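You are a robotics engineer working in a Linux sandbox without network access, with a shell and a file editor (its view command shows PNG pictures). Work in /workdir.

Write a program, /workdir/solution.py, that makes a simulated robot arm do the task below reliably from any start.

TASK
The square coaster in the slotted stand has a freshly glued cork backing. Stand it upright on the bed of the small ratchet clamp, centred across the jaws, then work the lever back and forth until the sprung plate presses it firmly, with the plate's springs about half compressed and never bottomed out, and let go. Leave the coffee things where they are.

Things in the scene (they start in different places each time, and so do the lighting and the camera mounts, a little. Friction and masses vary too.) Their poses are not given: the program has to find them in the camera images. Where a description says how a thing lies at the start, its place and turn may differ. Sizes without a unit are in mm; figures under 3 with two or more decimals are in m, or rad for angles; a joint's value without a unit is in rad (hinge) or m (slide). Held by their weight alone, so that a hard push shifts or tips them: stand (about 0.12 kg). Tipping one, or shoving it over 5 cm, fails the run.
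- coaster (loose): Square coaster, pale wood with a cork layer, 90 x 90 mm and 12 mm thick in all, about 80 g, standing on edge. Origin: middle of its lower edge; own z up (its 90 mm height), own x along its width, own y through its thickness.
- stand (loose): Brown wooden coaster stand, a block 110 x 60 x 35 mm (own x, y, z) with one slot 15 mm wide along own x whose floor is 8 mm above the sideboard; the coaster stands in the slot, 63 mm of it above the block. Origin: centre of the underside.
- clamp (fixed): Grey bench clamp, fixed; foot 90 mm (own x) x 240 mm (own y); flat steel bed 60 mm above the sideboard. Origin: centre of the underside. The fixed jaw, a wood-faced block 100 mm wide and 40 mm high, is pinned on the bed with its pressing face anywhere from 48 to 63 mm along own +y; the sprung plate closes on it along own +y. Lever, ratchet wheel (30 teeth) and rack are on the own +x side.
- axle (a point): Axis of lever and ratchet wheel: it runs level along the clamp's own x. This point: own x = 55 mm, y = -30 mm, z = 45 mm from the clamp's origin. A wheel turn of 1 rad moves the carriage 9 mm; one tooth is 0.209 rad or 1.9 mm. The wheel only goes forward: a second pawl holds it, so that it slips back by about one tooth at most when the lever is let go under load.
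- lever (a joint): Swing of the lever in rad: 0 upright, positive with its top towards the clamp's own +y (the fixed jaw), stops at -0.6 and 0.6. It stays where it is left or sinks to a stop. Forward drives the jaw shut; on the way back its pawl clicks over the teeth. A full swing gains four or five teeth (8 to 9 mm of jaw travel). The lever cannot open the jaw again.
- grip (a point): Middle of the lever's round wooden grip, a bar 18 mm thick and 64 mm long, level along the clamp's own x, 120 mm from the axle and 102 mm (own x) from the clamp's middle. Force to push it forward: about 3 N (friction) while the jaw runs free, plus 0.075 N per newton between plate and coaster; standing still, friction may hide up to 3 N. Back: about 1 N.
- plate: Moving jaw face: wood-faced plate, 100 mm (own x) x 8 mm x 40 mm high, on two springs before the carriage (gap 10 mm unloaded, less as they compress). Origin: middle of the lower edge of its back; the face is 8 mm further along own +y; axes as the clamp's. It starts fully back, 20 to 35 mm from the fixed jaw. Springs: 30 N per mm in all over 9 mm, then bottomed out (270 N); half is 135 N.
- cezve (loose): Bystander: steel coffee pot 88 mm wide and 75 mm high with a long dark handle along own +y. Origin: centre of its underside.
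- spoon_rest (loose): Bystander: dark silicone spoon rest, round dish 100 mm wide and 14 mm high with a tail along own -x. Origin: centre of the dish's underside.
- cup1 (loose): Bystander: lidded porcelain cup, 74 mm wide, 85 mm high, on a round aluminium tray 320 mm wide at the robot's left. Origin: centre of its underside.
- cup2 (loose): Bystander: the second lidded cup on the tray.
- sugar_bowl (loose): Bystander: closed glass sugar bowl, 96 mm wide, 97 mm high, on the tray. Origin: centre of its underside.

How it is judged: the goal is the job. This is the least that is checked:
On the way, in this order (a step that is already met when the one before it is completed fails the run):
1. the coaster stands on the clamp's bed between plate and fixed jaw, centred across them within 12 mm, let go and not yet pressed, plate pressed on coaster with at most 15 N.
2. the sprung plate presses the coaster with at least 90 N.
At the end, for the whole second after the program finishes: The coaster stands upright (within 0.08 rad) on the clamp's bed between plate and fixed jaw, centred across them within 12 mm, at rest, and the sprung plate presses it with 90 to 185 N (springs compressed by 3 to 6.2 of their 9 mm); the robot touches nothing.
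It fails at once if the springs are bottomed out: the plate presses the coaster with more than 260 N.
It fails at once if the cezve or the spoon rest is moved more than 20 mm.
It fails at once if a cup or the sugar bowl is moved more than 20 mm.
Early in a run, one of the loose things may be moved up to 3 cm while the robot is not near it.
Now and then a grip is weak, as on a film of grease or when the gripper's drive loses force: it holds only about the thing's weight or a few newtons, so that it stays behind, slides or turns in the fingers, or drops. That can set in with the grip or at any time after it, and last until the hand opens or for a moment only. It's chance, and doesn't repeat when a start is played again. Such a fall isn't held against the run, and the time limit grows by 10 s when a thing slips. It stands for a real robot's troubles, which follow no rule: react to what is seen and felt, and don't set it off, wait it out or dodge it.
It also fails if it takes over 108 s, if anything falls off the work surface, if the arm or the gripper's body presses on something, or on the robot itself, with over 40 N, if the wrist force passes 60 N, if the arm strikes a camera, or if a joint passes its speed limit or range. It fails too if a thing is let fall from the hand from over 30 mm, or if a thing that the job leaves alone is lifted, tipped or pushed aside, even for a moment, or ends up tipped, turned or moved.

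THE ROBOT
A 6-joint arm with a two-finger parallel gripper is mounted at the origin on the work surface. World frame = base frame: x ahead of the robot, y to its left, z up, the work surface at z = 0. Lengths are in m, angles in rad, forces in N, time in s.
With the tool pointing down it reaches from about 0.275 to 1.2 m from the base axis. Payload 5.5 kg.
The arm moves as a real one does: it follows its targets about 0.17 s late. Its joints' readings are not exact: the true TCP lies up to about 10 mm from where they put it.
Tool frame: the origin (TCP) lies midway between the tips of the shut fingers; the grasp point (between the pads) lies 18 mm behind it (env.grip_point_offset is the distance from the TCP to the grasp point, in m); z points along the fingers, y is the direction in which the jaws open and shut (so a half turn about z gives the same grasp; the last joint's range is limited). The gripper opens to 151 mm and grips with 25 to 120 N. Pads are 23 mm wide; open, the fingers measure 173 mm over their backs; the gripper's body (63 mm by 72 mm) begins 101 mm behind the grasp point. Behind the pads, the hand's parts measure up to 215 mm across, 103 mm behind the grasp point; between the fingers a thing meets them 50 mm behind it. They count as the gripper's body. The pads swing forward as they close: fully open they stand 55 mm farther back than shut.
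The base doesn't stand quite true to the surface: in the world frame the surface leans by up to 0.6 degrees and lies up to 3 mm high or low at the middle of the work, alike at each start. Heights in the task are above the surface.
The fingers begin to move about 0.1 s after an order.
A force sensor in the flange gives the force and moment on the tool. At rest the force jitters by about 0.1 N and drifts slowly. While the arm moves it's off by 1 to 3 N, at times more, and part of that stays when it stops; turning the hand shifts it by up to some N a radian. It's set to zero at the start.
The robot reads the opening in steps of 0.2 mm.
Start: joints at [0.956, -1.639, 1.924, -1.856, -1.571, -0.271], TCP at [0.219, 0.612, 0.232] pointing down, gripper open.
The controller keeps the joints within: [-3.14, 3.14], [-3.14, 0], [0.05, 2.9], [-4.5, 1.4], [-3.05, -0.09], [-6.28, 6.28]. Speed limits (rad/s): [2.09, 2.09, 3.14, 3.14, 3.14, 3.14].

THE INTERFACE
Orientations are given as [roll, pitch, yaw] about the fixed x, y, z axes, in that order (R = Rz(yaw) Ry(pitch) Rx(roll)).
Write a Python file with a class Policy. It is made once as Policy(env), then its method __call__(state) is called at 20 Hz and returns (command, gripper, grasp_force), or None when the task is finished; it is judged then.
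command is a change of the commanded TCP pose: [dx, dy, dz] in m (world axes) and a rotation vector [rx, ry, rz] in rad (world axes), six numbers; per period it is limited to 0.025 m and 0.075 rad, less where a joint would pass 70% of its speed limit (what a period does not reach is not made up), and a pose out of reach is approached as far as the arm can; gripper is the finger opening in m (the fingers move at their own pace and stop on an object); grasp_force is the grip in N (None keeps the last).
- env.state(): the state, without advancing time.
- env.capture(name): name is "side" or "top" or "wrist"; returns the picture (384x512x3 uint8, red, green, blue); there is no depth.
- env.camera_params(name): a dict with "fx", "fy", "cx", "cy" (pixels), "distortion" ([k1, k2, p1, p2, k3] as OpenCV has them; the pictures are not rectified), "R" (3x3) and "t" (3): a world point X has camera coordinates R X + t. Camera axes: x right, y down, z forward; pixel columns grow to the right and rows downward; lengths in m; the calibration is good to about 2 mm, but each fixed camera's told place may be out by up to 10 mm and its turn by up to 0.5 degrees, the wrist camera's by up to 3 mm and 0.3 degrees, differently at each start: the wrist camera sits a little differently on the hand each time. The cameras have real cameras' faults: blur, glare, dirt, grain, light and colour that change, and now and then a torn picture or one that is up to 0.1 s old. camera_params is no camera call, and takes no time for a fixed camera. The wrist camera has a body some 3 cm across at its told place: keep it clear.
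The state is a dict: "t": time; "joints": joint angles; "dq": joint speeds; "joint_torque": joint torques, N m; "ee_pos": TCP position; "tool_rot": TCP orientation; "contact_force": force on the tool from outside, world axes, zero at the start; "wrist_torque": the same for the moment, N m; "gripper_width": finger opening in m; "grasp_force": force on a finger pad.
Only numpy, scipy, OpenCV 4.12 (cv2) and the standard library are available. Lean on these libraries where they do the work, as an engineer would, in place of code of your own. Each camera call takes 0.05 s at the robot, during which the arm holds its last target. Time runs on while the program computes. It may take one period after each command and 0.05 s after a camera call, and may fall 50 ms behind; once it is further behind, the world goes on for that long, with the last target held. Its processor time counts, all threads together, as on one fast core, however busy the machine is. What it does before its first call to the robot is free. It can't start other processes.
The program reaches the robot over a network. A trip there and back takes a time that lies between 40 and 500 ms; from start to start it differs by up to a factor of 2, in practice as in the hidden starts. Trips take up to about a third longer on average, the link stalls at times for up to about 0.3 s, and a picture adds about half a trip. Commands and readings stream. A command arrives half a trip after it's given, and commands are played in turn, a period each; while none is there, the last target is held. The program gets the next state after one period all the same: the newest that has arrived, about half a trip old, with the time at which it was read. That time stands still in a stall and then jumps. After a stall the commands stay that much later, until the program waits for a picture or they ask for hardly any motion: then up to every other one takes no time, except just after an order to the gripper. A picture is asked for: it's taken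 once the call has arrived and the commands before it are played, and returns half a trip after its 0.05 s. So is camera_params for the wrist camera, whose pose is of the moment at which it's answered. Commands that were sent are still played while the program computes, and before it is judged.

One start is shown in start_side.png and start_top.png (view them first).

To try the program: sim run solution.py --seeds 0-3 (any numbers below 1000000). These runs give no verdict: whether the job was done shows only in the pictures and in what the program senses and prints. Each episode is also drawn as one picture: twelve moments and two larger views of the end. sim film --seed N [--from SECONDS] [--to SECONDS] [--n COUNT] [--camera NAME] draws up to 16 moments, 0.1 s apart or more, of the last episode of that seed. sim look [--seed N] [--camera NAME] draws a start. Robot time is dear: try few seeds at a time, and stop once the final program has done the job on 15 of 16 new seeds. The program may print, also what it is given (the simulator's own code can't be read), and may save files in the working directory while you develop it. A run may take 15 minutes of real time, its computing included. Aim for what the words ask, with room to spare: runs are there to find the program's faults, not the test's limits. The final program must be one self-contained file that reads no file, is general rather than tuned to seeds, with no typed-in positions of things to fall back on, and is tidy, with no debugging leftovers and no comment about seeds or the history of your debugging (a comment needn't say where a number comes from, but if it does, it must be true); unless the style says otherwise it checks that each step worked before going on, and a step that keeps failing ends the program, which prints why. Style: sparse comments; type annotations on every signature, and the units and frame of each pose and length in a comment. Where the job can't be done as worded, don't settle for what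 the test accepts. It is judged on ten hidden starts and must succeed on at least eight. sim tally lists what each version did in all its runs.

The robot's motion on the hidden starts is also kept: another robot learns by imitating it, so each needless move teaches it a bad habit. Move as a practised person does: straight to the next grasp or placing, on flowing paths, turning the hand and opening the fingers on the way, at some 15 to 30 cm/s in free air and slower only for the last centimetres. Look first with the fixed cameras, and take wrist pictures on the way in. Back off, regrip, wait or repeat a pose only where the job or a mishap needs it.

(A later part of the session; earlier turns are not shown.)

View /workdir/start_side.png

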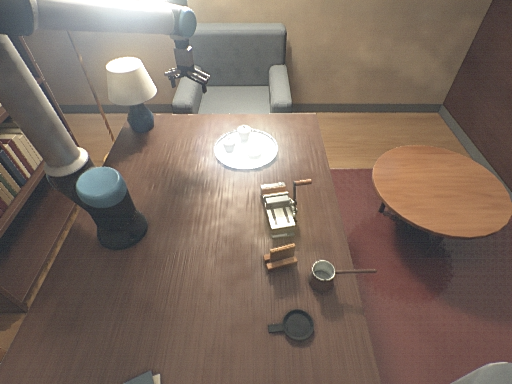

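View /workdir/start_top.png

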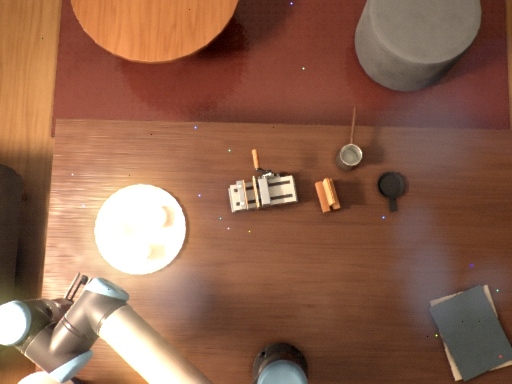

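```bash
cd /workdir && grep -n DBG solution.py; python3 -m py_compile solution.py; awk 'length>120{print FILENAME": "FNR": "length}' solution.py; cat -n solution.py | sed -n 1,470p
```

```bash
cd /workdir && cat -n solution.py | sed -n 471,960p
```

```text
solution.py: 151: 124
solution.py: 363: 123
solution.py: 462: 126
     1	"""Stands the coaster in the ratchet clamp and works the lever until the springs are half compressed.
     2	
     3	Lengths are in m and angles in rad unless noted. A pose is a 4x4 transform, in the world frame unless noted.
     4	"""
     5	from __future__ import annotations
     6	
     7	import itertools
     8	from typing import Any, Callable, Generator, Sequence
     9	
    10	import cv2
    11	import numpy as np
    12	from scipy.interpolate import BSpline
    13	from scipy.ndimage import gaussian_filter1d
    14	from scipy.optimize import differential_evolution, least_squares
    15	from scipy.spatial.transform import Rotation
    16	
    17	cv2.setNumThreads(1)
    18	
    19	Array = np.ndarray
    20	Colour = tuple[int, int, int]
    21	Box = tuple[Array, Array, Colour]  # opposite corners (m, own frame) and RGB
    22	Order = tuple[Array, float, float]
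    23	Steps = Generator[Order, None, Any]
    24	
    25	MM = 1e-3
    26	PERIOD = 0.05  # s
    27	UP = np.array([0.0, 0.0, 1.0])
    28	
    29	# Clamp, m in its own frame.
    30	BED_Z, JAW_TOP, PLATE_FACE = 0.060, 0.100, 0.028
    31	AXLE_Y, AXLE_Z, GRIP_X, LEVER_LENGTH = -0.030, 0.045, 0.102, 0.120
    32	# Ratchet. Lever angles (rad) are those of the hand that guides the grip.
    33	TOOTH, FEED, STROKE_TEETH = np.pi / 15, 0.009, 4  # rad; m of jaw per rad of wheel; teeth in a full stroke
    34	FIRST_SEAT = -0.42  # the rearmost angle at which the lever takes up a seated wheel
    35	BACK, FORWARD = -0.54, 0.54  # ends of a full stroke, each between two clicks
    36	FORWARD_LOADED = 0.61  # under load the pawls give, and the click comes later
    37	STIFFNESS = 27.3e3  # N per m of feed: the springs in series with the holding pawl
    38	LEAST_FORCE, HALF_FORCE, MOST_FORCE = 103.0, 137.0, 180.0  # N on the coaster
    39	RAMP = 18.8  # N at the grip per rad of wheel once the plate presses
    40	# Coaster and stand, m in their own frames.
    41	SIDE, THICKNESS, SLOT_FLOOR = 0.090, 0.012, 0.008
    42	CENTRED = 0.006  # how far the coaster may stand from the middle of the jaws
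    43	# Hand.
    44	HOLD_HEIGHT = 0.056  # m, TCP above the held coaster's lower edge
    45	CAGE, AJAR, WIDE = 0.021, 0.040, 0.115  # m, openings: loose on the lever's grip; over an edge; over a lying coaster
    46	FINGER_LINK = 0.080  # m, the radius on which the pads swing
    47	SCOOP = np.pi / 6  # rad, the hand's tilt for taking a lying coaster
    48	
    49	TABLE, STEEL, GREY, DARK = (125, 80, 58), (200, 192, 175), (180, 172, 175), (70, 60, 58)
    50	PALE, BROWN = (245, 195, 120), (200, 118, 66)
    51	# Mixes of the red, green and blue channels.
    52	BRIGHT, BLUE, WARM = (0.33, 0.34, 0.33), (0.0, 0.3, 0.7), (1.0, 0.0, -1.0)
    53	RED, YELLOW, WOODY = (0.7, 0.3, 0.0), (0.2, 1.0, -0.5), (0.6, 0.7, -1.1)
    54	
    55	
    56	class Failure(Exception):
    57	    """A step that keeps failing."""
    58	
    59	
    60	# ---------------------------------------------------------------- geometry
    61	
    62	def pose(x: float, y: float = 0.0, z: float = 0.0, yaw: float = 0.0, roll: float = 0.0, pitch: float = 0.0) -> Array:
    63	    """Pose from a place (m) and angles (rad) in the parent frame."""
    64	    T = np.eye(4)
    65	    T[:3, :3] = Rotation.from_euler("xyz", [roll, pitch, yaw]).as_matrix()
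    66	    T[:3, 3] = x, y, z
    67	    return T
    68	
    69	
    70	def apply(T: Array, points: Any) -> Array:
    71	    """Points (m) from T's own frame into its parent frame."""
    72	    return np.asarray(points, float) @ T[:3, :3].T + T[:3, 3]
    73	
    74	
    75	def within(T: Array, points: Any) -> Array:
    76	    """Points (m) from T's parent frame into its own frame."""
    77	    return (np.asarray(points, float) - T[:3, 3]) @ T[:3, :3]
    78	
    79	
    80	def yaw_of(T: Array) -> float:
    81	    """Heading (rad) of a pose's own x in its parent frame."""
    82	    return float(np.arctan2(T[1, 0], T[0, 0]))
    83	
    84	
    85	def facing(T: Array) -> tuple[float, float, float]:
    86	    """Hand angles (rad) that point it down with its jaws along the own y of a pose."""
    87	    return yaw_of(T), 0.0, 0.0
    88	
    89	
    90	def hand_angles(tool: Array) -> Array:
    91	    """Yaw, pitch and roll from pointing down (rad) of a TCP pose, with the yaw least far from the start's."""
    92	    roll, pitch, yaw = Rotation.from_matrix(tool[:3, :3] * [1, -1, -1]).as_euler("xyz")
    93	    return np.array([(yaw + 0.75 * np.pi) % (2 * np.pi) - 0.75 * np.pi, pitch, roll])
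    94	
    95	
    96	def box(x0: float, x1: float, y0: float, y1: float, z0: float, z1: float, colour: Colour = DARK) -> Box:
    97	    """Box from its extents in mm, own frame."""
    98	    return np.array([x0, y0, z0]) * MM, np.array([x1, y1, z1]) * MM, colour
    99	
   100	
   101	def corners(solid: Box) -> Array:
   102	    """A box's corners (m, own frame), those of its top in the odd rows."""
   103	    return np.stack(np.meshgrid(*zip(*solid[:2]), indexing="ij"), -1).reshape(8, 3)
   104	
   105	
   106	def distance(solid: Box, points: Array) -> Array:
   107	    """Distances (m) of points (m, own frame) from a box."""
   108	    return np.linalg.norm(points - np.clip(points, *solid[:2]), axis=-1)
   109	
   110	
   111	def edge(a: Sequence[float], b: Sequence[float], tint: Sequence[float], pieces: int = 1) -> Array:
   112	    """Rows of (start, end, tint) for an edge from a to b (mm, own frame).
   113	
   114	    The tint is stronger to the left of the edge as the camera sees it.
   115	    """
   116	    ends = np.linspace(a, b, pieces + 1) * MM
   117	    return np.c_[ends[:-1], ends[1:], np.tile(tint, (pieces, 1))]
   118	
   119	
   120	def grip_point(angle: Any) -> Array:
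   121	    """Middle of the lever's grip (m, clamp frame) at one or more lever angles (rad)."""
   122	    angle = np.asarray(angle, float)
   123	    return np.stack([np.full_like(angle, GRIP_X), AXLE_Y + LEVER_LENGTH * np.sin(angle),
   124	                     AXLE_Z + LEVER_LENGTH * np.cos(angle)], -1)
   125	
   126	
   127	# Boxes are listed in the order in which they are painted.
   128	CLAMP = [box(-45, 45, -110, 110, 0, 60, STEEL), box(-30, -18, -100, 100, 60, 60), box(18, 30, -100, 100, 60, 60),
   129	         box(47, 70, -60, 0, 20, 65), box(-45, 45, 10, 20, 61, 61), box(-45, 45, -20, 10, 60, 100, GREY),
   130	         box(-50, 50, 21, 28, 60, 100, PALE), box(-50, 50, 59, 80, 60, 100, GREY), box(-50, 50, 55, 59, 60, 100, PALE)]
   131	CLAMP_FOOT, CLAMP_BODY = box(-45, 45, -120, 120, 0, 12), box(-50, 75, -120, 120, 0, 105)
   132	LEVER = [box(60, 72, -14, 14, 0, 132), box(60, 136, -14, 14, 106, 134)]  # from the axle, when upright
   133	LEVER_SWEEP = box(60, 135, -110, 50, 90, 177)
   134	STAND = [box(-55, 55, -30, 30, 0, 35, BROWN), box(-55, 55, -7.5, 7.5, 35, 35, TABLE), box(-45, 45, -6, 6, 35, 98, PALE)]
   135	LOADED_HAND = [box(-25, 25, -45, 45, -150, 0), box(-50, 50, -8, 8, -35, 60)]  # tool frame
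   136	
   137	# The bed's outline and its two dark stripes.
   138	CLAMP_EDGES = np.vstack(
   139	    [edge((-40, -110, 60), (40, -110, 60), BLUE, 4), edge((40, 110, 60), (-40, 110, 60), BLUE, 4),
   140	     edge((-45, -35, 60), (-45, -105, 60), BLUE, 4), edge((-45, 107, 60), (-45, 93, 60), BLUE)]
   141	    + [edge((x - 6, -97, 60), (x - 6, -35, 60), BRIGHT, 3) for x in (-24, 24)]
   142	    + [edge((x + 6, -35, 60), (x + 6, -97, 60), BRIGHT, 3) for x in (-24, 24)]
   143	    + [edge((x + 4, -100, 60), (x - 4, -100, 60), BRIGHT) for x in (-24, 24)]
   144	    + [edge((x - 4, 100, 60), (x + 4, 100, 60), BRIGHT) for x in (-24, 24)])
   145	# The outline of the stand's top.
   146	STAND_EDGES = np.vstack(
   147	    [edge((-50, -30, 34), (50, -30, 34), RED, 5), edge((50, 30, 34), (-50, 30, 34), RED, 5)]
   148	    + [edge((55, y - 8, 34), (55, y + 8, 34), RED, 2) for y in (-19, 19)]
   149	    + [edge((-55, y + 8, 34), (-55, y - 8, 34), RED, 2) for y in (-19, 19)])
   150	# The insides of the fingers' dark links at the opening AJAR, tool frame.
   151	LINK_EDGES = np.vstack([edge((20, 9.2, -126), (20, 15.1, -104), RED, 4), edge((20, -15.1, -104), (20, -9.2, -126), RED, 4)])
   152	
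   153	
   154	# ---------------------------------------------------------------- vision
   155	
   156	def camera_pose(params: dict[str, Any]) -> Array:
   157	    """Pose of the camera's frame (m, world)."""
   158	    T = np.eye(4)
   159	    T[:3, :3], T[:3, 3] = params["R"], params["t"]
   160	    return np.linalg.inv(T)
   161	
   162	
   163	def read(image: Array, pixels: Array) -> Array:
   164	    """An image's values at an array of pixels."""
   165	    at = pixels.reshape(len(pixels), -1, 2).astype(np.float32)
   166	    values = cv2.remap(image, at, None, cv2.INTER_LINEAR, borderMode=cv2.BORDER_REPLICATE)
   167	    return values.reshape(pixels.shape[:-1] + image.shape[2:])
   168	
   169	
   170	class View:
   171	    """An undistorted picture and the pose (m, world) of the camera that took it."""
   172	
   173	    def __init__(self, picture: Array, lens: dict[str, Any], camera: Array) -> None:
   174	        self.K = np.array([[lens["fx"], 0, lens["cx"]], [0, lens["fy"], lens["cy"]], [0, 0, 1.0]])
   175	        self.image = cv2.undistort(picture, self.K, np.asarray(lens["distortion"], float)).astype(np.float32)
   176	        self.camera = camera
   177	
   178	    @property
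   179	    def eye(self) -> Array:
   180	        """Place of the camera (m, world)."""
   181	        return self.camera[:3, 3]
   182	
   183	    def project(self, points: Array) -> Array:
   184	        """Pixels of points (m, world)."""
   185	        rays = within(self.camera, points) @ self.K.T
   186	        return rays[..., :2] / rays[..., 2:]
   187	
   188	    def patch(self, T: Array, xs: Any, ys: Any, zs: Any) -> Array:
   189	        """Colours on a flat grid (m, in the frame of the pose T); one of xs, ys and zs is a single number."""
   190	        return read(self.image, self.project(apply(T, np.stack(np.meshgrid(xs, ys, zs, indexing="ij"), -1).squeeze())))
   191	
   192	    def cover(self, boxes: list[Box], T: Array) -> Array:
   193	        """Mask of the pixels hidden by boxes at the pose T (m, world)."""
   194	        mask = np.zeros(self.image.shape[:2], np.uint8)
   195	        for solid in boxes:
   196	            cv2.fillConvexPoly(mask, cv2.convexHull(self.project(apply(T, corners(solid))).astype(np.int32)), 1)
   197	        return mask
   198	
   199	    def shows(self, pixels: Array, covered: Array | None) -> Array:
   200	        """Which pixels lie within the picture and outside the covered mask."""
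   201	        last = np.array(self.image.shape[1::-1]) - 1
   202	        at = np.clip(np.round(pixels), 0, last).astype(int)
   203	        inside = np.minimum(at, last - at).min(-1) > 6
   204	        return inside if covered is None else inside & (covered[at[..., 1], at[..., 0]] == 0)
   205	
   206	    def plan(self, centre: Array, half: Array, step: float) -> Array:
   207	        """The picture laid on the level plane through centre (m, world), in cells of step (m), half to each side."""
   208	        cells = np.c_[[step, 0, 0], [0, step, 0], centre - np.r_[half * step, 0] - self.eye]
   209	        blur = max(0.5, 0.4 * step * self.K[0, 0] / (self.eye[2] - centre[2]))
   210	        return cv2.warpPerspective(cv2.GaussianBlur(self.image, (0, 0), blur), self.K @ self.camera[:3, :3].T @ cells,
   211	                                   tuple(int(n) for n in 2 * half + 1), flags=cv2.INTER_LINEAR | cv2.WARP_INVERSE_MAP,
   212	                                   borderMode=cv2.BORDER_REPLICATE)
   213	
   214	
   215	def paint(boxes: list[Box], T: Array, eye: Array, centre: Array, half: int, step: float) -> Array:
   216	    """Boxes at the pose T as View.plan would show them from eye (all m, world)."""
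   217	    size = 2 * half + 1
   218	    canvas = np.full((2 * size, 2 * size, 3), TABLE, np.uint8)
   219	    for solid in boxes:
   220	        rays = apply(T, corners(solid)) - eye
   221	        flat = eye + rays * (centre[2] - eye[2]) / rays[:, 2:]
   222	        cells = np.round(16 * (2 * ((flat - centre)[:, :2] / step + half) + 0.5)).astype(np.int32)
   223	        for points, light in ((cells, 0.7), (cells[1::2], 1.0)):
   224	            cv2.fillConvexPoly(canvas, cv2.convexHull(points.copy()), [light * c for c in solid[2]], shift=4)
   225	    return cv2.resize(canvas, (size, size), interpolation=cv2.INTER_AREA).astype(np.float32)
   226	
   227	
   228	def detail(plan: Array, step: float) -> Array:
   229	    """Local contrast of brightness and of warmth, which outlasts glare, in a plan with cells of step (m)."""
   230	    both = cv2.transform(plan, np.array([BRIGHT, 0.7 * np.array(WARM)]))
   231	    return both - cv2.GaussianBlur(both, (0, 0), 0.02 / step)
   232	
   233	
   234	def match(view: View, boxes: list[Box], guess: Array, reach: Sequence[float], turns: Array, step: float,
   235	          allowed: Callable[[Array], Array] | None = None) -> tuple[Array, float]:
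   236	    """Best level pose (m, world) of the boxes, and its correlation.
   237	
   238	    Tries the guess shifted within reach (m, world x and y) by step (m) and turned by each of turns (rad).
   239	    """
   240	    centre = guess[:3, 3]
   241	    extent = np.abs(np.vstack([corners(solid) for solid in boxes]))
   242	    level = centre + UP * extent[:, 2].max() / 2
   243	    half = int((np.hypot(*extent[:, :2].T).max() + 0.012) / step)
   244	    span = np.ceil(np.array(reach) / step).astype(int)
   245	    plan = detail(view.plan(level, span + half, step), step)
   246	    places = centre + step * np.stack(np.meshgrid(*(np.arange(-n, n + 1) for n in span), 0), -1)[:, :, 0]
   247	    mask = True if allowed is None else allowed(places)
   248	    best = (guess, -1.0)
   249	    for yaw in yaw_of(guess) + turns:
   250	        model = detail(paint(boxes, pose(*centre, yaw), view.eye, level, half, step), step)
   251	        _, score, _, (column, row) = cv2.minMaxLoc(cv2.matchTemplate(plan, model, cv2.TM_CCOEFF_NORMED) * mask)
   252	        if score > best[1]:
   253	            best = (pose(*places[row, column], yaw), score)
   254	    return best
   255	
   256	
   257	def search(view: View, boxes: list[Box], turn: float,
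   258	           allowed: Callable[[Array], Array] | None = None) -> tuple[Array, float]:
   259	    """Like match, over all of the surface before the robot, in coarse turns (rad) and then finely."""
   260	    rough, _ = match(view, boxes, pose(0.55), (0.30, 0.55), np.arange(-np.pi / 2, np.pi / 2, turn), 0.005, allowed)
   261	    return match(view, boxes, rough, (0.02, 0.02), np.linspace(-turn, turn, 9), 0.0025)
   262	
   263	
   264	def fit_edges(view: View, edges: Array, rough: Array, spread: Sequence[float], radii: Sequence[float],
   265	              covered: Array | None = None) -> tuple[Array, float]:
   266	    """Refines a rough pose (m, world) until the edges lie on the picture's; also returns the share that agree.
   267	
   268	    spread is how far each argument of pose() may be out; radii (pixels) are those of the successive searches.
   269	    """
   270	    def pixels(x: Array) -> Array:
   271	        return view.project(apply(rough @ pose(*x * spread), edges[:, :6].reshape(-1, 2, 3)))
   272	
   273	    def miss(x: Array) -> Array:
   274	        return ((pixels(x).mean(1) - middle) * left).sum(1) - shift
   275	
   276	    x = np.zeros(len(spread))
   277	    for radius in radii:
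   278	        ends = pixels(x)
   279	        along, middle = ends[:, 1] - ends[:, 0], ends.mean(1)
   280	        left = np.c_[along[:, 1], -along[:, 0]] / np.linalg.norm(along, axis=1, keepdims=True)
   281	        offsets = np.arange(-radius - 2, radius + 2.1, 0.25)
   282	        spots = middle[:, None] + along[:, None] * np.linspace(-0.45, 0.45, 8)[:, None]
   283	        colours = read(view.image, spots[:, :, None] + left[:, None, None] * offsets[:, None]).mean(1)
   284	        slope = 4 * gaussian_filter1d(np.einsum("nkc,nc->nk", colours, edges[:, 6:]), 2.5, order=1)
   285	        peak = slope[:, 8:-8].argmax(1) + 8
   286	        before, top, after = (slope[np.arange(len(edges)), peak + k] for k in (-1, 0, 1))
   287	        shift = offsets[peak] + 0.125 * np.clip((after - before) / np.maximum(2 * top - before - after, 1e-6), -1, 1)
   288	        usable = (top > 2) & (top >= before) & (top >= after) & view.shows(ends, covered).all(1)
   289	        weight = usable * np.clip(top / 10, 0, 1)
   290	        x = least_squares(lambda x: np.r_[weight * miss(x), 0.3 * x], x, loss="soft_l1" if radius > 2 else "cauchy",
   291	                          f_scale=0.5, max_nfev=8).x
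   292	    return rough @ pose(*x * spread), float(np.mean(usable & (np.abs(miss(x)) < 1.0)))
   293	
   294	
   295	def survey(view: View) -> tuple[Array, Array] | None:
   296	    """Rough poses (m, world) of the clamp and the stand from the top camera."""
   297	    clamp, clamp_score = search(view, CLAMP, 0.12)
   298	    stand, stand_score = search(view, STAND, 0.2, lambda places: distance(CLAMP_BODY, within(clamp, places)) > 0.015)
   299	    return (clamp, stand) if clamp_score > 0.4 and stand_score > 0.45 else None
   300	
   301	
   302	def finger_offset(view: View, tool: Array) -> float | None:
   303	    """How far (m, tool y) the fingers are seen from where the TCP's pose (m, world) puts them."""
   304	    seen, agree = fit_edges(view, LINK_EDGES, tool, [1e-6, 0.004, 0.005], [11, 4, 2])
   305	    return float(within(tool, seen[:3, 3])[1]) if agree > 0.7 else None
   306	
   307	
   308	def locate_stand(view: View, guess: Array) -> Array | None:
   309	    """Pose (m, world) of the stand from the wrist camera; exact only as seen from straight above it."""
   310	    rough, score = match(view, STAND, guess, (0.065, 0.065), np.linspace(-0.3, 0.3, 11), 0.002)
   311	    stand, agree = fit_edges(view, STAND_EDGES, rough, [0.005, 0.005, 0.008, 0.05], [5, 3, 1.5],
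   312	                             view.cover([box(-50, 50, -8, 8, 35, 100)], rough))
   313	    return stand if score > 0.3 and agree > 0.5 else None
   314	
   315	
   316	def locate_clamp(view: View, guess: Array, covered: Array) -> Array | None:
   317	    """Pose (m, world) of the clamp from the wrist camera, apart from the covered pixels."""
   318	    rough, _ = match(view, CLAMP, guess, (0.045, 0.045), np.linspace(-0.09, 0.09, 7), 0.002)
   319	    clamp, agree = fit_edges(view, CLAMP_EDGES, rough, [0.005, 0.005, 0.008, 0.03, 0.008, 0.008], [6, 3, 1.5], covered)
   320	    return clamp if agree > 0.65 else None
   321	
   322	
   323	def loose_turns(x: Array) -> Array:
   324	    """Rotation matrices for columns (place, lean about world x, lean about world y, spin) in m and rad."""
   325	    return (Rotation.from_rotvec(x[3:].T * [1, 1, 0]) * Rotation.from_rotvec(x[3:].T * UP)).as_matrix()
   326	
   327	
   328	def outline_misfit(x: Array, views: list[View], maps: list[tuple[Array, Array]], blur: float, floor: float) -> Array:
   329	    """How badly each column of x, as for loose_turns, explains the views: -1 for a clear, wood-filled outline.
   330	
   331	    blur is in pixels; floor is the surface's height (m, world).
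   332	    """
   333	    outward = np.array([[1.0, 0, 0], [0, 1, 0], [-1, 0, 0], [0, -1, 0]])
   334	    rim = SIDE / 2 * (outward[:, None] + np.roll(outward, -1, 0)[:, None] * np.linspace(-0.85, 0.85, 7)[:, None])
   335	    R, middle = loose_turns(x), x[:3].T
   336	    fit = np.zeros(len(R))
   337	    for view, (woody, grey) in zip(views, maps):
   338	        eye = np.einsum("nji,nj->ni", R, view.eye - middle)
   339	        # A side's outline is its far edge where the camera sees that side, else its near edge.
   340	        lift = THICKNESS / 2 * np.sign(eye[:, 2:]) * np.where(eye @ outward.T > SIDE / 2, -1, 1)
   341	        own = (rim + lift[..., None, None] * UP).reshape(len(R), -1, 3)
   342	        pixels = view.project(own @ R.transpose(0, 2, 1) + middle[:, None]).reshape(len(R), 4, -1, 2)
   343	        along = (pixels[:, :, -1:] - pixels[:, :, :1]) * np.sign(eye[:, 2, None, None, None])
   344	        length = np.linalg.norm(along, axis=-1, keepdims=True) + 1e-6
   345	        inward = blur * along[..., ::-1] * [1, -1] / length
   346	        step = np.tanh((read(woody, pixels + inward) - read(woody, pixels - inward)) / 0.3)
   347	        fit += (step * np.minimum(length[..., 0] / 30, 1)).mean((1, 2))
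   348	        fit -= read(grey, 0.6 * pixels + 0.4 * pixels.mean((1, 2), keepdims=True)).mean((1, 2))
   349	    lowest = middle[:, 2] - np.abs(R[:, 2]) @ [SIDE / 2, SIDE / 2, THICKNESS / 2]
   350	    askew = np.abs(R[:, 2, :2]).min(1)  # at rest, one pair of edges is about level
   351	    return 30 * np.maximum(floor - 0.004 - lowest, 0) + 2 * np.maximum(askew - 0.15, 0) - fit / len(views)
   352	
   353	
   354	def locate_loose(views: list[View], place: Array) -> Array | None:
   355	    """Pose (m, world) of a coaster that rests any way up near a place on the surface (m, world).
   356	
   357	    The pose has its origin in the coaster's middle and z along its upward normal.
   358	    """
   359	    def descend(start: Array, spread: Sequence[float], blur: float) -> Any:
   360	        images = [cv2.GaussianBlur(view.image, (0, 0), blur / 2) for view in views]
   361	        maps = [(np.log(np.maximum(image @ np.float32(WOODY), 0) + 20),
   362	                 np.clip(2 - 12 * (image @ np.float32(WARM)) / (image[..., 0] + 1), 0, 1)) for image in images]
   363	        return differential_evolution(outline_misfit, np.c_[start - spread, start + spread], (views, maps, blur, place[2]),
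   364	                                      "rand1bin", maxiter=70, popsize=25, tol=0.0005, mutation=(0.3, 0.7),
   365	                                      recombination=0.9, rng=0, polish=False, updating="deferred", vectorized=True)
   366	
   367	    results = []
   368	    for height, lean in itertools.product((0.03, 0.10), ((0, 0), (1.2, 0), (-1.2, 0), (0, 1.2), (0, -1.2))):
   369	        rough = descend(np.r_[place + height * UP, lean, 0], [0.05, 0.05, 0.04, 0.7, 0.7, 0.9], 5.0)
   370	        if rough.fun < -0.4:
   371	            results.append(descend(rough.x, [0.008, 0.008, 0.015, 0.25, 0.25, 0.1], 1.5))
   372	            if results[-1].fun < -0.85:
   373	                break
   374	    best = min(results, key=lambda result: result.fun, default=None)
   375	    if best is None or best.fun > -0.45:
   376	        return None
   377	    loose = pose(*best.x[:3])
   378	    loose[:3, :3] = loose_turns(best.x[:, None])[0]
   379	    return loose if loose[2, 2] > 0 else loose @ pose(0, roll=np.pi)
   380	
   381	
   382	def fixed_jaw(view: View, clamp: Array) -> float | None:
   383	    """The fixed jaw's face (m, own y) on a clamp with that pose (m, world), by the dark crease behind its wood."""
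   384	    wood = 0.0047  # m from the face to the crease
   385	    ys = np.arange(0.046, 0.075, 0.1 * MM)
   386	    colours = view.patch(clamp, np.linspace(-0.025, 0.043, 50), ys, JAW_TOP).mean(0)
   387	    light, warmth = colours @ BRIGHT, colours @ WARM
   388	    depth = np.minimum(np.roll(light, 25), np.roll(light, -25)) - light
   389	    depth *= np.roll(warmth, 30) - np.roll(warmth, -45) > 8
   390	    best = depth[50:-50].argmax() + 50
   391	    darkest = best - 10 + gaussian_filter1d(light, 3)[best - 10:best + 11].argmin()
   392	    return float(ys[darkest] - wood) if depth[best] > 8 else None
   393	
   394	
   395	def lever_angle(view: View, clamp: Array) -> float | None:
   396	    """Angle (rad) at which the lever's wooden grip is seen on a clamp with that pose (m, world)."""
   397	    angles = np.arange(-0.63, 0.631, 0.005)
   398	    middle = apply(clamp, grip_point(angles))
   399	    across = np.cross(middle - view.eye, clamp[:3, 0])
   400	    across /= np.linalg.norm(across, axis=1, keepdims=True)
   401	    offsets = np.array([-13, -11, -7, -4, 0, 4, 7, 11, 13]) * MM
   402	    points = (middle[:, None, None] + across[:, None, None] * offsets[:, None]
   403	              + clamp[:3, 0] * np.linspace(-0.026, 0.020, 12)[:, None, None])
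   404	    orange = read(view.image, view.project(points)) @ [1.0, 0.0, -0.6]
   405	    contrast = np.median(orange[..., 2:7].mean(-1) - orange[..., [0, 1, 7, 8]].mean(-1), axis=1)
   406	    best = gaussian_filter1d(contrast, 2).argmax()
   407	    return float(np.clip(angles[best], -0.6, 0.6)) if contrast[best] > 10 else None
   408	
   409	
   410	def coaster_shift(view: View, coaster: Array, along: tuple[float, float], across: float) -> Array | None:
   411	    """How far (m, own x and y) the far end of a standing coaster's top is seen from where its pose puts it.
   412	
   413	    Looks at shifts in the range along (m, own x) and up to across (m, own y) each way.
   414	    """
   415	    cell = 0.5 * MM
   416	    xs = np.arange(round(along[0] / cell) - 16, round(along[1] / cell) + 17) * cell
   417	    ys = np.arange(-round(across / cell) - 22, round(across / cell) + 23) * cell
   418	    yellow = np.log(np.maximum(view.patch(coaster, xs - SIDE / 2, ys, SIDE - MM) @ YELLOW, 0) + 10)
   419	    strip, flank = cv2.blur(yellow, (19, 1)), cv2.blur(yellow, (5, 1))
   420	    # The end is a step along the top, and just inside it the top is lighter than on either side.
   421	    step = gaussian_filter1d(strip, 2, axis=0, order=1) * 5
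   422	    ridge = np.roll(cv2.blur(strip - (np.roll(flank, 18, 1) + np.roll(flank, -18, 1)) / 2, (1, 9)), -8, 0)
   423	    score = np.minimum(step, 2 * ridge)[16:-16, 22:-22]
   424	    row, column = np.unravel_index(score.argmax(), score.shape)
   425	    return np.array([xs[row + 16], ys[column + 22]]) if score.max() > 0.12 else None
   426	
   427	
   428	class TopMap:
   429	    """What stands out from the surface in the top camera's picture, and what has changed since an earlier one."""
   430	
   431	    STEP, CENTRE, HALF = 0.005, np.array([0.55, 0.0, 0.02]), np.array([80, 150])  # m; m, world; cells
   432	
   433	    def __init__(self, before: View, now: View) -> None:
   434	        old, new = (view.plan(self.CENTRE, self.HALF, self.STEP) for view in (before, now))
   435	        ratio = cv2.GaussianBlur(np.log((new + 30) / (old + 30)), (0, 0), 1)
   436	        ratio -= np.median(ratio, axis=(0, 1))
   437	        # A new shadow only darkens; the coaster lightens the surface, and tints the clamp.
   438	        self.change = np.maximum(ratio @ BRIGHT, 0) + np.maximum(ratio @ WARM, 0)
   439	        self.clutter = np.linalg.norm(detail(cv2.medianBlur(old, 3), self.STEP), axis=-1)
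   440	        cells = np.stack(np.meshgrid(*(np.arange(-n, n + 1) for n in self.HALF), 0), -1)[:, :, 0]
   441	        self.places = self.CENTRE * [1, 1, 0] + self.STEP * cells  # m, world
   442	
   443	    def best(self, score: Array) -> Array:
   444	        """The place (m, world) with the highest score."""
   445	        return self.places.reshape(-1, 3)[score.argmax()]
   446	
   447	    def newcomer(self, near: Array) -> Array:
   448	        """Place (m, world) within reach of a point (m, world) where a coaster-sized patch has changed most."""
   449	        handy = (np.linalg.norm((self.places - near)[..., :2], axis=-1) < 0.25) & (self.places[..., 0] > 0.33)
   450	        return self.best(cv2.GaussianBlur(np.minimum(self.change, 0.4), (0, 0), 6) * handy)
   451	
   452	    def clutter_at(self, points: Array) -> Array:
   453	        """How much stands out within 2 cm of each of the points (m, world)."""
   454	        cells = np.clip(np.round((points - self.CENTRE)[:, :2] / self.STEP) + self.HALF, 0, 2 * self.HALF).astype(int)
   455	        return cv2.dilate(self.clutter, np.ones((9, 9)))[cells[:, 1], cells[:, 0]]
   456	
   457	    def free_place(self, near: Array) -> Array:
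   458	        """A bare place (m, world) near a point, with room on its -y side for the hand to lie low."""
   459	        around = cv2.dilate(self.clutter, np.ones((76, 45)), anchor=(22, 58))
   460	        reach = np.linalg.norm(self.places, axis=-1)
   461	        handy = (self.places[..., 0] > 0.36) & (reach < 0.75) & (self.places[..., 1] > -0.45)
   462	        return self.best(np.where(handy, -np.maximum(around, 12) - 10 * np.linalg.norm(self.places - near, axis=-1), -np.inf))
   463	
   464	
   465	# ---------------------------------------------------------------- paths
   466	
   467	def curve(*points: Array) -> Array:
   468	    """Smooth path from the first point to the last that rounds off those between (m, world)."""
   469	    degree = min(2, len(points) - 1)
   470	    knots = np.r_[np.zeros(degree), np.linspace(0, 1, len(points) - degree + 1), np.ones(degree)]
```

```text
   471	    return BSpline(knots, np.array(points), degree)(np.linspace(0, 1, 200))
   472	
   473	
   474	def timed(path: Array, speed: float, ending: Sequence[tuple[float, float]], turn: float) -> tuple[Array, Array]:
   475	    """Points (m, world) of a path a period apart, from rest to rest, and the share of a turn (rad) made at each.
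   476	
   477	    speed is in m/s; ending holds slow-downs, each as (last m, m/s).
   478	    """
   479	    accel, spin = 0.8, 1.0  # m/s^2; rad/s
   480	    length = np.r_[0, np.cumsum(np.linalg.norm(np.diff(path, axis=0), axis=1))]
   481	    s = np.linspace(0, max(length[-1], 1e-6), 300)
   482	    even = np.stack([np.interp(s, length, axis) for axis in path.T], 1)
   483	    heading = gaussian_filter1d(np.gradient(even, s, axis=0), 2, axis=0)
   484	    bend = np.linalg.norm(np.gradient(heading, s, axis=0), axis=1)
   485	    turned = np.sin(np.pi / 2 * np.minimum(s / s[-1] / 0.9, 1)) ** 2
   486	    cap = np.minimum(speed, np.sqrt(accel / np.maximum(bend, 1e-6)))
   487	    cap = np.minimum(cap, spin / np.maximum(turn * np.gradient(turned, s), 1e-6))
   488	    for last, slow in ending:
   489	        cap = np.where(s > s[-1] - last, np.minimum(cap, slow), cap)
   490	    cap[[0, -1]] = 0
   491	    v = np.sqrt((cap ** 2 + 2 * accel * np.abs(s[:, None] - s)).min(1))
   492	    t = np.r_[0, np.cumsum(2 * np.diff(s) / (v[1:] + v[:-1]))]
   493	    at = np.interp(np.linspace(0, t[-1], int(np.ceil(t[-1] / PERIOD)) + 1), t, s)[1:]
   494	    return np.stack([np.interp(at, s, axis) for axis in even.T], 1), np.interp(at, s, turned)
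   495	
   496	
   497	# ---------------------------------------------------------------- ratchet
   498	
   499	class Ratchet:
   500	    """Counts the wheel's teeth and, from the force on the grip, refines where the plate meets the coaster."""
   501	
   502	    def __init__(self, jaw: float) -> None:
   503	        """jaw is the fixed jaw's face as seen (m, clamp's y)."""
   504	        self.seen = (jaw - PLATE_FACE - THICKNESS) / FEED  # wheel angle at contact, rad
   505	        self.teeth = 0
   506	        self.leads: list[float] = []  # wheel angle less lever angle in each forward stroke, rad
   507	        self.samples: list[tuple[float, float, float]] = []  # lever angle, wheel angle, push (N)
   508	        self.stroke, self.returning, self.turned_at, self.furthest = -1, True, 0.0, np.inf
   509	
   510	    def begin(self, skipped: int) -> None:
   511	        """Notes a forward stroke that starts skipped teeth short of the rearmost one."""
   512	        self.leads.append((self.teeth - skipped) * TOOTH - FIRST_SEAT)
   513	
   514	    def feel(self, angle: float, push: float) -> None:
   515	        """Takes a reading of the lever's angle (rad) and the push (N); readings lag the commands by a varying time."""
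   516	        if self.returning:
   517	            self.furthest = min(self.furthest, angle)
   518	            if angle > self.furthest + 0.04 and self.stroke + 1 < len(self.leads):
   519	                self.stroke, self.returning, self.turned_at = self.stroke + 1, False, self.furthest
   520	        elif angle < self.furthest - 0.04:
   521	            self.returning, self.furthest = True, angle
   522	        elif angle > self.furthest + 0.002:
   523	            self.furthest = angle
   524	            if angle > self.turned_at + 0.25:
   525	                self.samples.append((angle, angle + self.leads[self.stroke], push))
   526	
   527	    def contact(self) -> float:
   528	        """Wheel angle (rad) at which the springs begin to give, from what was seen and felt."""
   529	        if len(self.samples) < 12:
   530	            return self.seen
   531	        lever, wheel, push = np.array(self.samples).T
   532	        # Friction and the pawls' ripple depend on the lever's angle alone.
   533	        phase = 2 * np.pi * lever / TOOTH
   534	        idle = np.c_[np.ones_like(lever), lever, np.cos(phase), np.sin(phase), np.cos(2 * phase), np.sin(2 * phase)]
   535	        options = self.seen + np.arange(-0.6, 0.6, 0.005)
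   536	        rest = push[:, None] - RAMP * np.maximum(wheel[:, None] - options, 0)
   537	        rest -= idle @ np.linalg.lstsq(idle, rest, rcond=None)[0]
   538	        cost = (rest ** 2).sum(0) / 2.0 ** 2 + np.log1p(((options - self.seen) / 0.04) ** 2)
   539	        return float(options[cost.argmin()])
   540	
   541	    def force(self, teeth: int) -> float:
   542	        """Force (N) on the coaster with the wheel held at that tooth."""
   543	        return STIFFNESS * FEED * (teeth * TOOTH - self.contact())
   544	
   545	    def wanted(self) -> int:
   546	        """The tooth that comes nearest to half compression."""
   547	        return round((self.contact() + HALF_FORCE / (STIFFNESS * FEED)) / TOOTH)
   548	
   549	
   550	# ---------------------------------------------------------------- the job
   551	
   552	class Policy:
   553	    def __init__(self, env: Any) -> None:
   554	        self.env = env
   555	        self.state: dict[str, Any] = env.state()
   556	        self.position = np.array(self.state["ee_pos"], float)  # commanded TCP, m, world
   557	        self.angles = np.array([self.state["tool_rot"][2], 0.0, 0.0])  # commanded yaw, pitch and roll from down, rad
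   558	        self.opening, self.squeeze = float(self.state["gripper_width"]), 25.0  # m; N
   559	        self.lens: dict[str, Any] = {}
   560	        self.mount = np.eye(4)  # wrist camera, m, tool frame
   561	        self.calibrated = False
   562	        self.home = self.position, self.angles[0]  # out of the top camera's way: m, world; rad
   563	        self.clamp, self.stand = np.eye(4), np.eye(4)  # m, world
   564	        self.jaw, self.lever = 0.0, 0.0  # the fixed jaw's face, m, clamp's y; rad
   565	        self.gap: Array | None = None  # the coaster's pose between the jaws, m, world
   566	        self.stride = np.zeros(3)  # last commanded step, m, world
   567	        self.steps = self.job()
   568	
   569	    def __call__(self, state: dict[str, Any]) -> Order | None:
   570	        self.state = state
   571	        try:
   572	            return next(self.steps, None)
   573	        except Failure as failure:
   574	            print(f"Giving up: {failure}.")
   575	            return None
   576	
   577	    def tool(self) -> Array:
   578	        """The TCP's pose as last read (m, world)."""
   579	        roll, pitch, yaw = self.state["tool_rot"]
   580	        return pose(*self.state["ee_pos"], yaw, roll, pitch)
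   581	
   582	    def order(self, position: Array, angles: Array) -> Order:
   583	        """The order that takes the commanded TCP to a position (m, world) and a yaw, pitch and roll (rad)."""
   584	        old, new = (Rotation.from_euler("xyz", a[::-1] + [np.pi, 0, 0]) for a in (self.angles, angles))
   585	        command = np.r_[position - self.position, (new * old.inv()).as_rotvec()]
   586	        self.position, self.angles = position, angles
   587	        return command, self.opening, self.squeeze
   588	
   589	    def hold(self, seconds: float, until: Callable[[], bool] = lambda: False) -> Steps:
   590	        """Keeps still; returns whether until ended it."""
   591	        for _ in range(round(seconds / PERIOD)):
   592	            if until():
   593	                return True
   594	            yield self.order(self.position, self.angles)
   595	        return False
   596	
   597	    def follow(self, path: Array, angles: Sequence[float] | None = None, speed: float = 0.28,
   598	               ending: Sequence[tuple[float, float]] = (), until: Callable[[], bool] = lambda: False) -> Steps:
   599	        """Moves the TCP along a path (m, world), turning to angles on the way; returns whether until cut it short."""
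   600	        start = self.angles
   601	        turn = np.zeros(3) if angles is None else angles - start
   602	        points, turned = timed(path, speed, ending, np.linalg.norm(turn))
   603	        for point, share in zip(points, turned):
   604	            if until():
   605	                yield from self.brake()
   606	                return True
   607	            self.stride = point - self.position
   608	            yield self.order(point, start + share * turn)
   609	        return False
   610	
   611	    def brake(self) -> Steps:
   612	        """Runs the last stride out instead of stopping dead."""
   613	        while np.linalg.norm(self.stride) > 0.004:
   614	            self.stride = self.stride * (1 - 0.004 / np.linalg.norm(self.stride))
   615	            yield self.order(self.position + self.stride, self.angles)
   616	        self.stride = np.zeros(3)
   617	
   618	    def arrived(self) -> bool:
   619	        return bool(np.linalg.norm(self.state["ee_pos"] - self.position) < 0.001)
   620	
   621	    def holding(self) -> bool:
   622	        return self.state["gripper_width"] > THICKNESS / 2
   623	
   624	    def pushed(self, limit: float) -> Callable[[], bool]:
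   625	        """A test for an upward force that has grown by limit (N) from now."""
   626	        start = self.state["contact_force"][2]
   627	        return lambda: self.state["contact_force"][2] - start > limit
   628	
   629	    def look(self, settle: float = 0.3) -> Steps:
   630	        """Takes a wrist picture once the arm has had settle seconds to come to rest; returns the View."""
   631	        yield from self.hold(settle)
   632	        picture = self.env.capture("wrist")
   633	        self.state = self.env.state()
   634	        return View(picture, self.lens, self.tool() @ self.mount)
   635	
   636	    def look_from_top(self) -> View:
   637	        params = self.env.camera_params("top")
   638	        return View(self.env.capture("top"), params, camera_pose(params))
   639	
   640	    def job(self) -> Steps:
   641	        first = self.get_bearings()
   642	        coaster = yield from self.find_in_stand(3)
   643	        for _ in range(4):
   644	            if coaster is None:
   645	                coaster = yield from self.recover(first)
   646	            if coaster is None:
   647	                continue
   648	            if self.gap is not None and np.abs(within(self.gap, coaster[:3, 3])).max() < CENTRED:
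   649	                break
   650	            if (yield from self.grasp(coaster)) and (yield from self.carry()) and (yield from self.set_in_clamp()):
   651	                break
   652	            print("The coaster is not where it should be: looking for it.")
   653	            coaster = None
   654	        else:
   655	            raise Failure("the coaster keeps slipping, or cannot be found")
   656	        yield from self.reach_for_lever()
   657	        force = yield from self.tighten()
   658	        self.opening = WIDE
   659	        yield from self.hold(0.1)
   660	        yield from self.follow(curve(self.position, self.position + 0.08 * UP), speed=0.2)
   661	        yield from self.hold(0.2)
   662	        if force > MOST_FORCE:
   663	            raise Failure(f"the plate presses with about {force:.0f} N, and the lever cannot ease it")
   664	        print(f"Done: the plate presses the coaster with about {force:.0f} N.")
   665	
   666	    def get_bearings(self) -> View:
   667	        """Finds the clamp and the stand roughly; returns the top camera's view."""
   668	        self.lens = self.env.camera_params("wrist")
   669	        self.mount = np.linalg.inv(self.tool()) @ camera_pose(self.lens)
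   670	        for _ in range(4):
   671	            view = self.look_from_top()
   672	            found = survey(view)
   673	            if found is not None:
   674	                self.clamp, self.stand = found
   675	                self.lever = lever_angle(view, self.clamp) or 0.0
   676	                return view
   677	        raise Failure("the top camera does not show the clamp and the stand")
   678	
   679	    def fly(self, to: Array, yaw: float) -> Steps:
   680	        """Goes in a low arc to a point (m, world) above everything, turning to a yaw (rad)."""
   681	        if np.linalg.norm(to - self.position) > 0.01:
   682	            line = np.linspace(self.position, to)[:, :2]
   683	            nearest = line[np.linalg.norm(line, axis=1).argmin()]
   684	            bulge = 2 * nearest * max(0.0, 0.36 / np.linalg.norm(nearest) - 1)  # keeps the hand off the shoulder
   685	            via = np.r_[line.mean(0) + bulge, max(self.position[2], to[2]) + 0.02]
   686	            yield from self.follow(curve(self.position, via, to), (yaw, 0, 0))
   687	
   688	    def find_in_stand(self, tries: int) -> Steps:
   689	        """Goes over the stand; returns the pose (m, world) of the coaster in it, if it is there."""
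   690	        self.opening = AJAR
   691	        for retries in reversed(range(tries)):
   692	            yield from self.fly(apply(self.stand, [-0.055, 0, 0.2]), yaw_of(self.stand))
   693	            view = yield from self.look()
   694	            offset = None if self.calibrated else finger_offset(view, self.tool())
   695	            if offset is not None:
   696	                self.mount, self.calibrated = pose(0, -offset) @ self.mount, True
   697	                view.camera = self.tool() @ self.mount
   698	            stand = locate_stand(view, self.stand)
   699	            if stand is not None:
   700	                self.stand = stand
   701	                shift = coaster_shift(view, stand @ pose(0, 0, SLOT_FLOOR), (-0.02, 0.02), 0.007)
   702	                x, y, _ = within(stand, view.eye)
   703	                if shift is not None and (not retries or (0.012 < x < 0.066 and abs(y) < 0.045)):
   704	                    return stand @ pose(shift[0], 0, SLOT_FLOOR)
   705	        return None
   706	
   707	    def grasp(self, coaster: Array) -> Steps:
   708	        """Takes a standing coaster with that pose (m, world) by its upper edge; returns whether it is held."""
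   709	        spot = apply(coaster, [0, 0, HOLD_HEIGHT])
   710	        above = min(0.09, self.position[2] - spot[2])
   711	        yield from self.follow(curve(self.position, spot + above * UP, spot + 0.45 * above * UP, spot), facing(coaster),
   712	                               speed=0.22, ending=[(0.015, 0.08)])
   713	        return (yield from self.pinch(25.0))
   714	
   715	    def pinch(self, squeeze: float) -> Steps:
   716	        """Closes the fingers with squeeze (N), again if the grip feels weak; returns whether the coaster is held."""
   717	        opening, self.squeeze = self.opening, squeeze
   718	        for retries in (2, 1, 0):
   719	            self.opening = 0.0
   720	            firm = yield from self.hold(1.2, lambda: self.state["grasp_force"] > 0.7 * squeeze)
   721	            if firm or not self.holding() or not retries:
   722	                break
   723	            print("The grip is weak: gripping again.")
   724	            self.opening = opening
   725	            yield from self.hold(0.4)
   726	        return self.holding()
< truncated lines 257-264 >
...        foot = within(self.clamp, self.position - HOLD_HEIGHT * UP)
   735	        room = min(distance(CLAMP_BODY, foot), distance(LEVER_SWEEP, foot)) - 0.04
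   736	        share = np.clip(room / np.linalg.norm(over - corner), 0.1, 0.9)
   737	        path = curve(self.position, self.position + 0.02 * UP, self.position + 0.06 * UP, corner,
   738	                     corner + share * (over - corner), over)
   739	        yield from self.follow(path, facing(self.clamp), until=lambda: not self.holding())
   740	        return self.holding()
   741	
   742	    def read_clamp(self, view: View) -> bool:
   743	        """Measures the clamp, its fixed jaw and its lever in a wrist view; returns whether all were seen."""
   744	        clamp = locate_clamp(view, self.clamp, view.cover(LOADED_HAND, self.tool()))
   745	        if clamp is None:
   746	            return False
   747	        jaw, lever = fixed_jaw(view, clamp), lever_angle(view, clamp)
   748	        if jaw is None or lever is None:
   749	            return False
   750	        self.clamp, self.jaw, self.lever = clamp, jaw, lever
   751	        play = jaw - PLATE_FACE - THICKNESS
   752	        self.gap = clamp @ pose(0, jaw - min(0.005, play / 2) - THICKNESS / 2, BED_Z)
   753	        return True
   754	
   755	    def set_in_clamp(self, retries: int = 2) -> Steps:
   756	        """Stands the held coaster between the jaws and lets go; returns whether it stands there, centred."""
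   757	        held = pose(0, 0, HOLD_HEIGHT, roll=np.pi)  # the coaster, m, tool frame
   758	        for step in (0.0, 0.0, 0.02, -0.04):
   759	            yield from self.fly(self.position + step * self.clamp[:3, 1], yaw_of(self.clamp))
   760	            view = yield from self.look()
   761	            if not self.holding():
   762	                return False
   763	            if self.read_clamp(view):
   764	                break
   765	        else:
   766	            raise Failure("the wrist camera does not show the clamp's jaws and lever")
   767	        # A coaster that has slid down in the fingers shows its far corner nearer. Lengths in m, coaster frame.
   768	        shift = coaster_shift(view, self.tool() @ held, (-0.012, 0.028), 0.005)
   769	        if shift is None:
   770	            aside, slid, doubt = 0.0, 0.0, 0.025
   771	        else:
   772	            eye = within(held, self.mount[:3, 3])
   773	            aside, nearer = shift[1], shift[0] - MM  # its rounded corner alone accounts for a millimetre
   774	            doubt = 0.004 if abs(nearer) < 0.0025 else 0.010
   775	            slid = 0.0 if -0.004 < nearer < 0 else nearer * (eye[2] - SIDE) / (eye[0] + SIDE / 2)
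   776	        rest = apply(self.gap, [0, -aside, HOLD_HEIGHT + slid])
   777	        struck = self.pushed(15)
   778	        path = curve(self.position, rest + 0.10 * UP, rest + 0.05 * UP, rest + doubt * UP)
   779	        stopped = yield from self.follow(path, facing(self.clamp), speed=0.18, ending=[(0.05, 0.10), (0.005, 0.03)],
   780	                                         until=lambda: struck() or not self.holding())
   781	        if stopped and self.holding() and self.state["ee_pos"][2] > rest[2] + 0.02:
   782	            if not retries:
   783	                raise Failure("the coaster keeps catching above the bed")
   784	            return (yield from self.carry()) and (yield from self.set_in_clamp(retries - 1))
   785	        felt = not stopped and (yield from self.touch_down(rest, 0.4 * doubt, 0.002 + abs(slid) / 4))
   786	        self.opening = AJAR
   787	        if felt and self.holding() and abs(slid) < 0.004 and abs(self.position[2] - rest[2]) < 0.004:
   788	            yield from self.hold(0.15)
   789	            return True
   790	        view = yield from self.look(0.35)
   791	        low = self.position[2] < self.gap[2, 3] + SIDE
   792	        return low and coaster_shift(view, self.gap, (-CENTRED, CENTRED), 0.008) is not None
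   793	
   794	    def touch_down(self, rest: Array, early: float, beyond: float) -> Steps:
   795	        """Creeps down to where the load should rest (TCP, m, world) and up to beyond (m) further.
   796	
   797	        Goes slowest from early (m) above that. Returns whether it was felt to rest.
   798	        """
   799	        touched = self.pushed(5)
   800	        path = curve(self.position, rest - beyond * UP)
   801	        if not ((yield from self.follow(path, None, 0.008, [(early + beyond, 0.0035)], touched))
   802	                or (yield from self.hold(0.3, touched))):
   803	            return False
   804	        # The target has run ahead of the reading: take that back.
   805	        yield self.order(np.r_[self.position[:2], min(self.state["ee_pos"][2], self.position[2] + 0.003)], self.angles)
   806	        return True
   807	
   808	    def recover(self, first: View) -> Steps:
   809	        """Finds a lost coaster, standing it up if it lies; returns its standing pose (m, world).
   810	
   811	        first is the top camera's view from the start.
   812	        """
   813	        self.opening = AJAR
   814	        lost_at, clear = self.position, self.stand[2, 3] + 0.21
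   815	        yield from self.hold(0.2)
   816	        if lost_at[2] < clear:
   817	            yield from self.follow(curve(lost_at, np.r_[lost_at[:2], clear]), speed=0.2)
   818	        coaster = None
   819	        if np.linalg.norm((lost_at - self.stand[:3, 3])[:2]) < 0.1:
   820	            coaster = yield from self.find_in_stand(1)
   821	        elif self.gap is not None and np.linalg.norm((lost_at - self.gap[:3, 3])[:2]) < 0.05:
   822	            coaster = yield from self.find_standing(self.gap)
   823	        if coaster is not None:
   824	            return coaster
   825	        yield from self.fly(*self.home)
   826	        yield from self.hold(0.3)
   827	        chart = TopMap(first, self.look_from_top())
   828	        loose = yield from self.find_loose(chart.newcomer(lost_at))
   829	        if loose is None:
   830	            return None
   831	        standing = yield from self.stand_up(loose, chart)
   832	        return None if standing is None else (yield from self.find_standing(standing))
   833	
   834	    def find_standing(self, guess: Array) -> Steps:
   835	        """Goes over a coaster that should stand free at about that pose (m, world); returns its pose, if seen."""
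   836	        self.opening = AJAR
   837	        yield from self.fly(np.r_[apply(guess, [-0.03, 0, 0])[:2], self.stand[2, 3] + 0.21], yaw_of(guess))
   838	        view = yield from self.look()
   839	        shift = coaster_shift(view, guess, (-0.03, 0.03), 0.01)
   840	        return None if shift is None else guess @ pose(*shift)
   841	
   842	    def find_loose(self, place: Array) -> Steps:
   843	        """Looks at a place (m, world) from two sides; returns the pose of the coaster there, as locate_loose does."""
   844	        place = np.r_[place[:2], self.floor(place)]
   845	        views = []
   846	        for side in (0.07, -0.07):
   847	            yield from self.fly(place + [-0.03, side, 0.23], 0.0)
   848	            views.append((yield from self.look()))
   849	        return locate_loose(views, place)
   850	
   851	    def floor(self, place: Array) -> float:
   852	        """Height (m, world) of the surface at a place (m, world), between those of the stand and the clamp."""
   853	        stand, span = self.stand[:3, 3], self.clamp[:3, 3] - self.stand[:3, 3]
   854	        share = 0.0 if self.gap is None else np.clip((place - stand) @ span / (span @ span), 0, 1)
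   855	        return float(stand[2] + share * span[2])
   856	
   857	    def scoop(self, loose: Array, chart: TopMap) -> tuple[Array, Array, float]:
   858	        """The clearest grip on two side edges of a fallen coaster (m, world; origin in its middle, z its normal).
   859	
   860	        Returns the TCP's pose, the coaster's pose with x towards the edge to go up, and the tilt (rad) between them.
   861	        """
   862	        shortfall = FINGER_LINK - np.sqrt(FINGER_LINK ** 2 - (SIDE / 2) ** 2)
   863	        # Points on the fingers, from shut on the coaster to wide open, and on the hand and camera; m, tool frame.
   864	        fingers = np.array([(x, side * y, z) for x in (-11.5, 0, 11.5) for side in (-1, 1) for y, z in
   865	                            ((46, -14), (56, -14), (58, -25), (69, -25), (70, -55), (88, -75), (95, -105))]) * MM
   866	        hand = np.vstack([fingers, corners(box(-35, 35, -70, 70, -200, -120)), self.mount[:3, 3]])
   867	        lever = pose(0, AXLE_Y, AXLE_Z, roll=-self.lever)
   868	        options = []
   869	        for quarter, along, depth in itertools.product(range(4), (0.015, 0.028), np.arange(-0.007, 0.013, 0.001)):
   870	            coaster = loose @ pose(0, 0, 0, quarter * np.pi / 2)
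   871	            tilt = max(SCOOP, np.arcsin(coaster[2, 0]))
   872	            tool = coaster @ pose(along, 0, 0, 0, np.pi, tilt) @ pose(0, 0, depth + shortfall)
   873	            points = apply(tool, hand)
   874	            own = within(self.clamp, points)
   875	            room = min([distance(solid, own).min() for solid in CLAMP + [CLAMP_FOOT]]
   876	                       + [distance(solid, within(lever, own)).min() for solid in LEVER]
   877	                       + [distance(STAND[0], within(self.stand, points)).min()])
   878	            if (room > 0.002 and points[:, 2].min() > self.floor(loose[:3, 3]) + 0.002 and tool[2, 2] < -0.7
   879	                    and np.linalg.norm(apply(tool, [0, 0, -0.4])[:2]) > 0.3):
   880	                low = points[(points[:, 2] < 0.11) & (distance(CLAMP_BODY, own) > 0.03)]
   881	                cost = (chart.clutter_at(low).max(initial=15) + 1000 * (max(0.0, 0.015 - room) - 2 * depth)
   882	                        + 30 * abs(tool[2, 1]) + abs(hand_angles(tool)[0] - np.pi / 4))
   883	                options.append((cost, tool, coaster, tilt))
   884	        if not options:
   885	            raise Failure("the coaster lies where the fingers cannot get around it")
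   886	        return min(options, key=lambda option: option[0])[1:]
   887	
   888	    def stand_up(self, loose: Array, chart: TopMap) -> Steps:
   889	        """Stands a fallen coaster on a bare part of the surface; returns its pose (m, world) unless it slipped."""
   890	        tool, coaster, tilt = self.scoop(loose, chart)
   891	        spot, high = tool[:3, 3], self.stand[2, 3] + 0.27
   892	        self.opening = WIDE
   893	        yield from self.follow(curve(self.position, np.r_[spot[:2], self.position[2]]), hand_angles(tool))
   894	        if (yield from self.follow(curve(self.position, spot), None, 0.15, [(0.05, 0.04)], self.pushed(12))):
   895	            raise Failure("something is in the way of the fingers around the fallen coaster")
   896	        if not (yield from self.pinch(60.0)):
   897	            return None
   898	        place = chart.free_place(spot)
   899	        standing = pose(*place[:2], self.floor(place))
   900	        upright = pose(0, 0, 0, np.pi / 2, np.pi, tilt - np.pi / 2)
   901	        rest = standing[:3, 3] - apply(upright, within(tool, apply(coaster, [-SIDE / 2, 0, 0])))
   902	        yield from self.follow(curve(spot, np.r_[spot[:2], high]), until=lambda: not self.holding())
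   903	        yield from self.follow(curve(self.position, np.r_[rest[:2], high]), hand_angles(upright),
   904	                               until=lambda: not self.holding())
   905	        if not self.holding():
   906	            return None
   907	        yield from self.follow(curve(self.position, rest + 0.008 * UP), None, 0.2, [(0.02, 0.04)], self.pushed(12))
   908	        yield from self.touch_down(rest, 0.008, 0.008)
   909	        self.opening = WIDE
   910	        yield from self.hold(0.5)
   911	        clear = self.position - 0.05 * upright[:3, 2]
   912	        yield from self.follow(curve(self.position, clear, np.r_[clear[:2], standing[2, 3] + 0.19]), speed=0.2)
   913	        return standing
   914	
   915	    def on_grip(self, angle: Any) -> Array:
   916	        """TCP (m, world) with the pads beside the lever's grip at one or more lever angles (rad)."""
   917	        return apply(self.clamp, grip_point(angle)) - self.env.grip_point_offset * UP
   918	
   919	    def reach_for_lever(self) -> Steps:
   920	        """Puts the pads loosely on either side of the grip, so that it can turn between them."""
   921	        spot, high = self.on_grip(self.lever), max(self.position[2], self.clamp[2, 3] + 0.20)
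   922	        top = np.r_[self.position[:2], high]
   923	        path = curve(self.position, (self.position + top) / 2, top, np.r_[spot[:2], high], spot + 0.03 * UP, spot)
   924	        if (yield from self.follow(path, speed=0.22, ending=[(0.025, 0.10)], until=self.pushed(25))):
   925	            raise Failure("the hand struck something on its way to the lever")
   926	        self.opening = CAGE
   927	
   928	    def tighten(self) -> Steps:
   929	        """Works the lever up to the tooth nearest half compression; returns the force (N) on the coaster."""
   930	        ratchet = Ratchet(self.jaw)
   931	        zero = np.array(self.state["contact_force"])
   932	
   933	        def lever_at(tcp: Array) -> tuple[float, float]:
   934	            """Angle (rad) and distance (m) from the axle of the pads, for a TCP (m, world)."""
   935	            _, y, z = within(self.clamp, tcp + self.env.grip_point_offset * UP) - [0, AXLE_Y, AXLE_Z]
   936	            return float(np.arctan2(y, z)), float(np.hypot(y, z))
   937	
   938	        def angle_now() -> float:
   939	            return lever_at(self.position)[0]
   940	
   941	        def swing(to: float, until: Callable[[], bool] = lambda: False, **pace: Any) -> Steps:
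   942	            """Guides the grip along its arc to a lever angle (rad)."""
   943	            path = self.on_grip(np.linspace(angle_now(), to, 60))
   944	            for order in self.follow(path, until=until, **pace):
   945	                feel()
   946	                yield order
   947	
   948	        def feel() -> bool:
   949	            """Passes the newest reading on; returns whether the arm has caught up with its orders."""
   950	            angle, radius = lever_at(self.state["ee_pos"])
   951	            force = (self.state["contact_force"] - zero) @ self.clamp[:3, :3]
   952	            if abs(radius - LEVER_LENGTH) < 0.004:
   953	                # One pad pushes, and the gripper reports the mean of both.
   954	                ratchet.feel(angle, 2 * self.state["grasp_force"] * np.cos(angle) + force[2] * np.sin(angle))
   955	            if abs(force[1]) > 42:
   956	                raise Failure("the lever is jammed")
   957	            return self.arrived()
   958	
   959	        # The odd teeth come first, so that the last stroke has the springs' whole ramp and a tooth to spare.
   960	        free = ratchet.wanted() - (STROKE_TEETH - 1)
```

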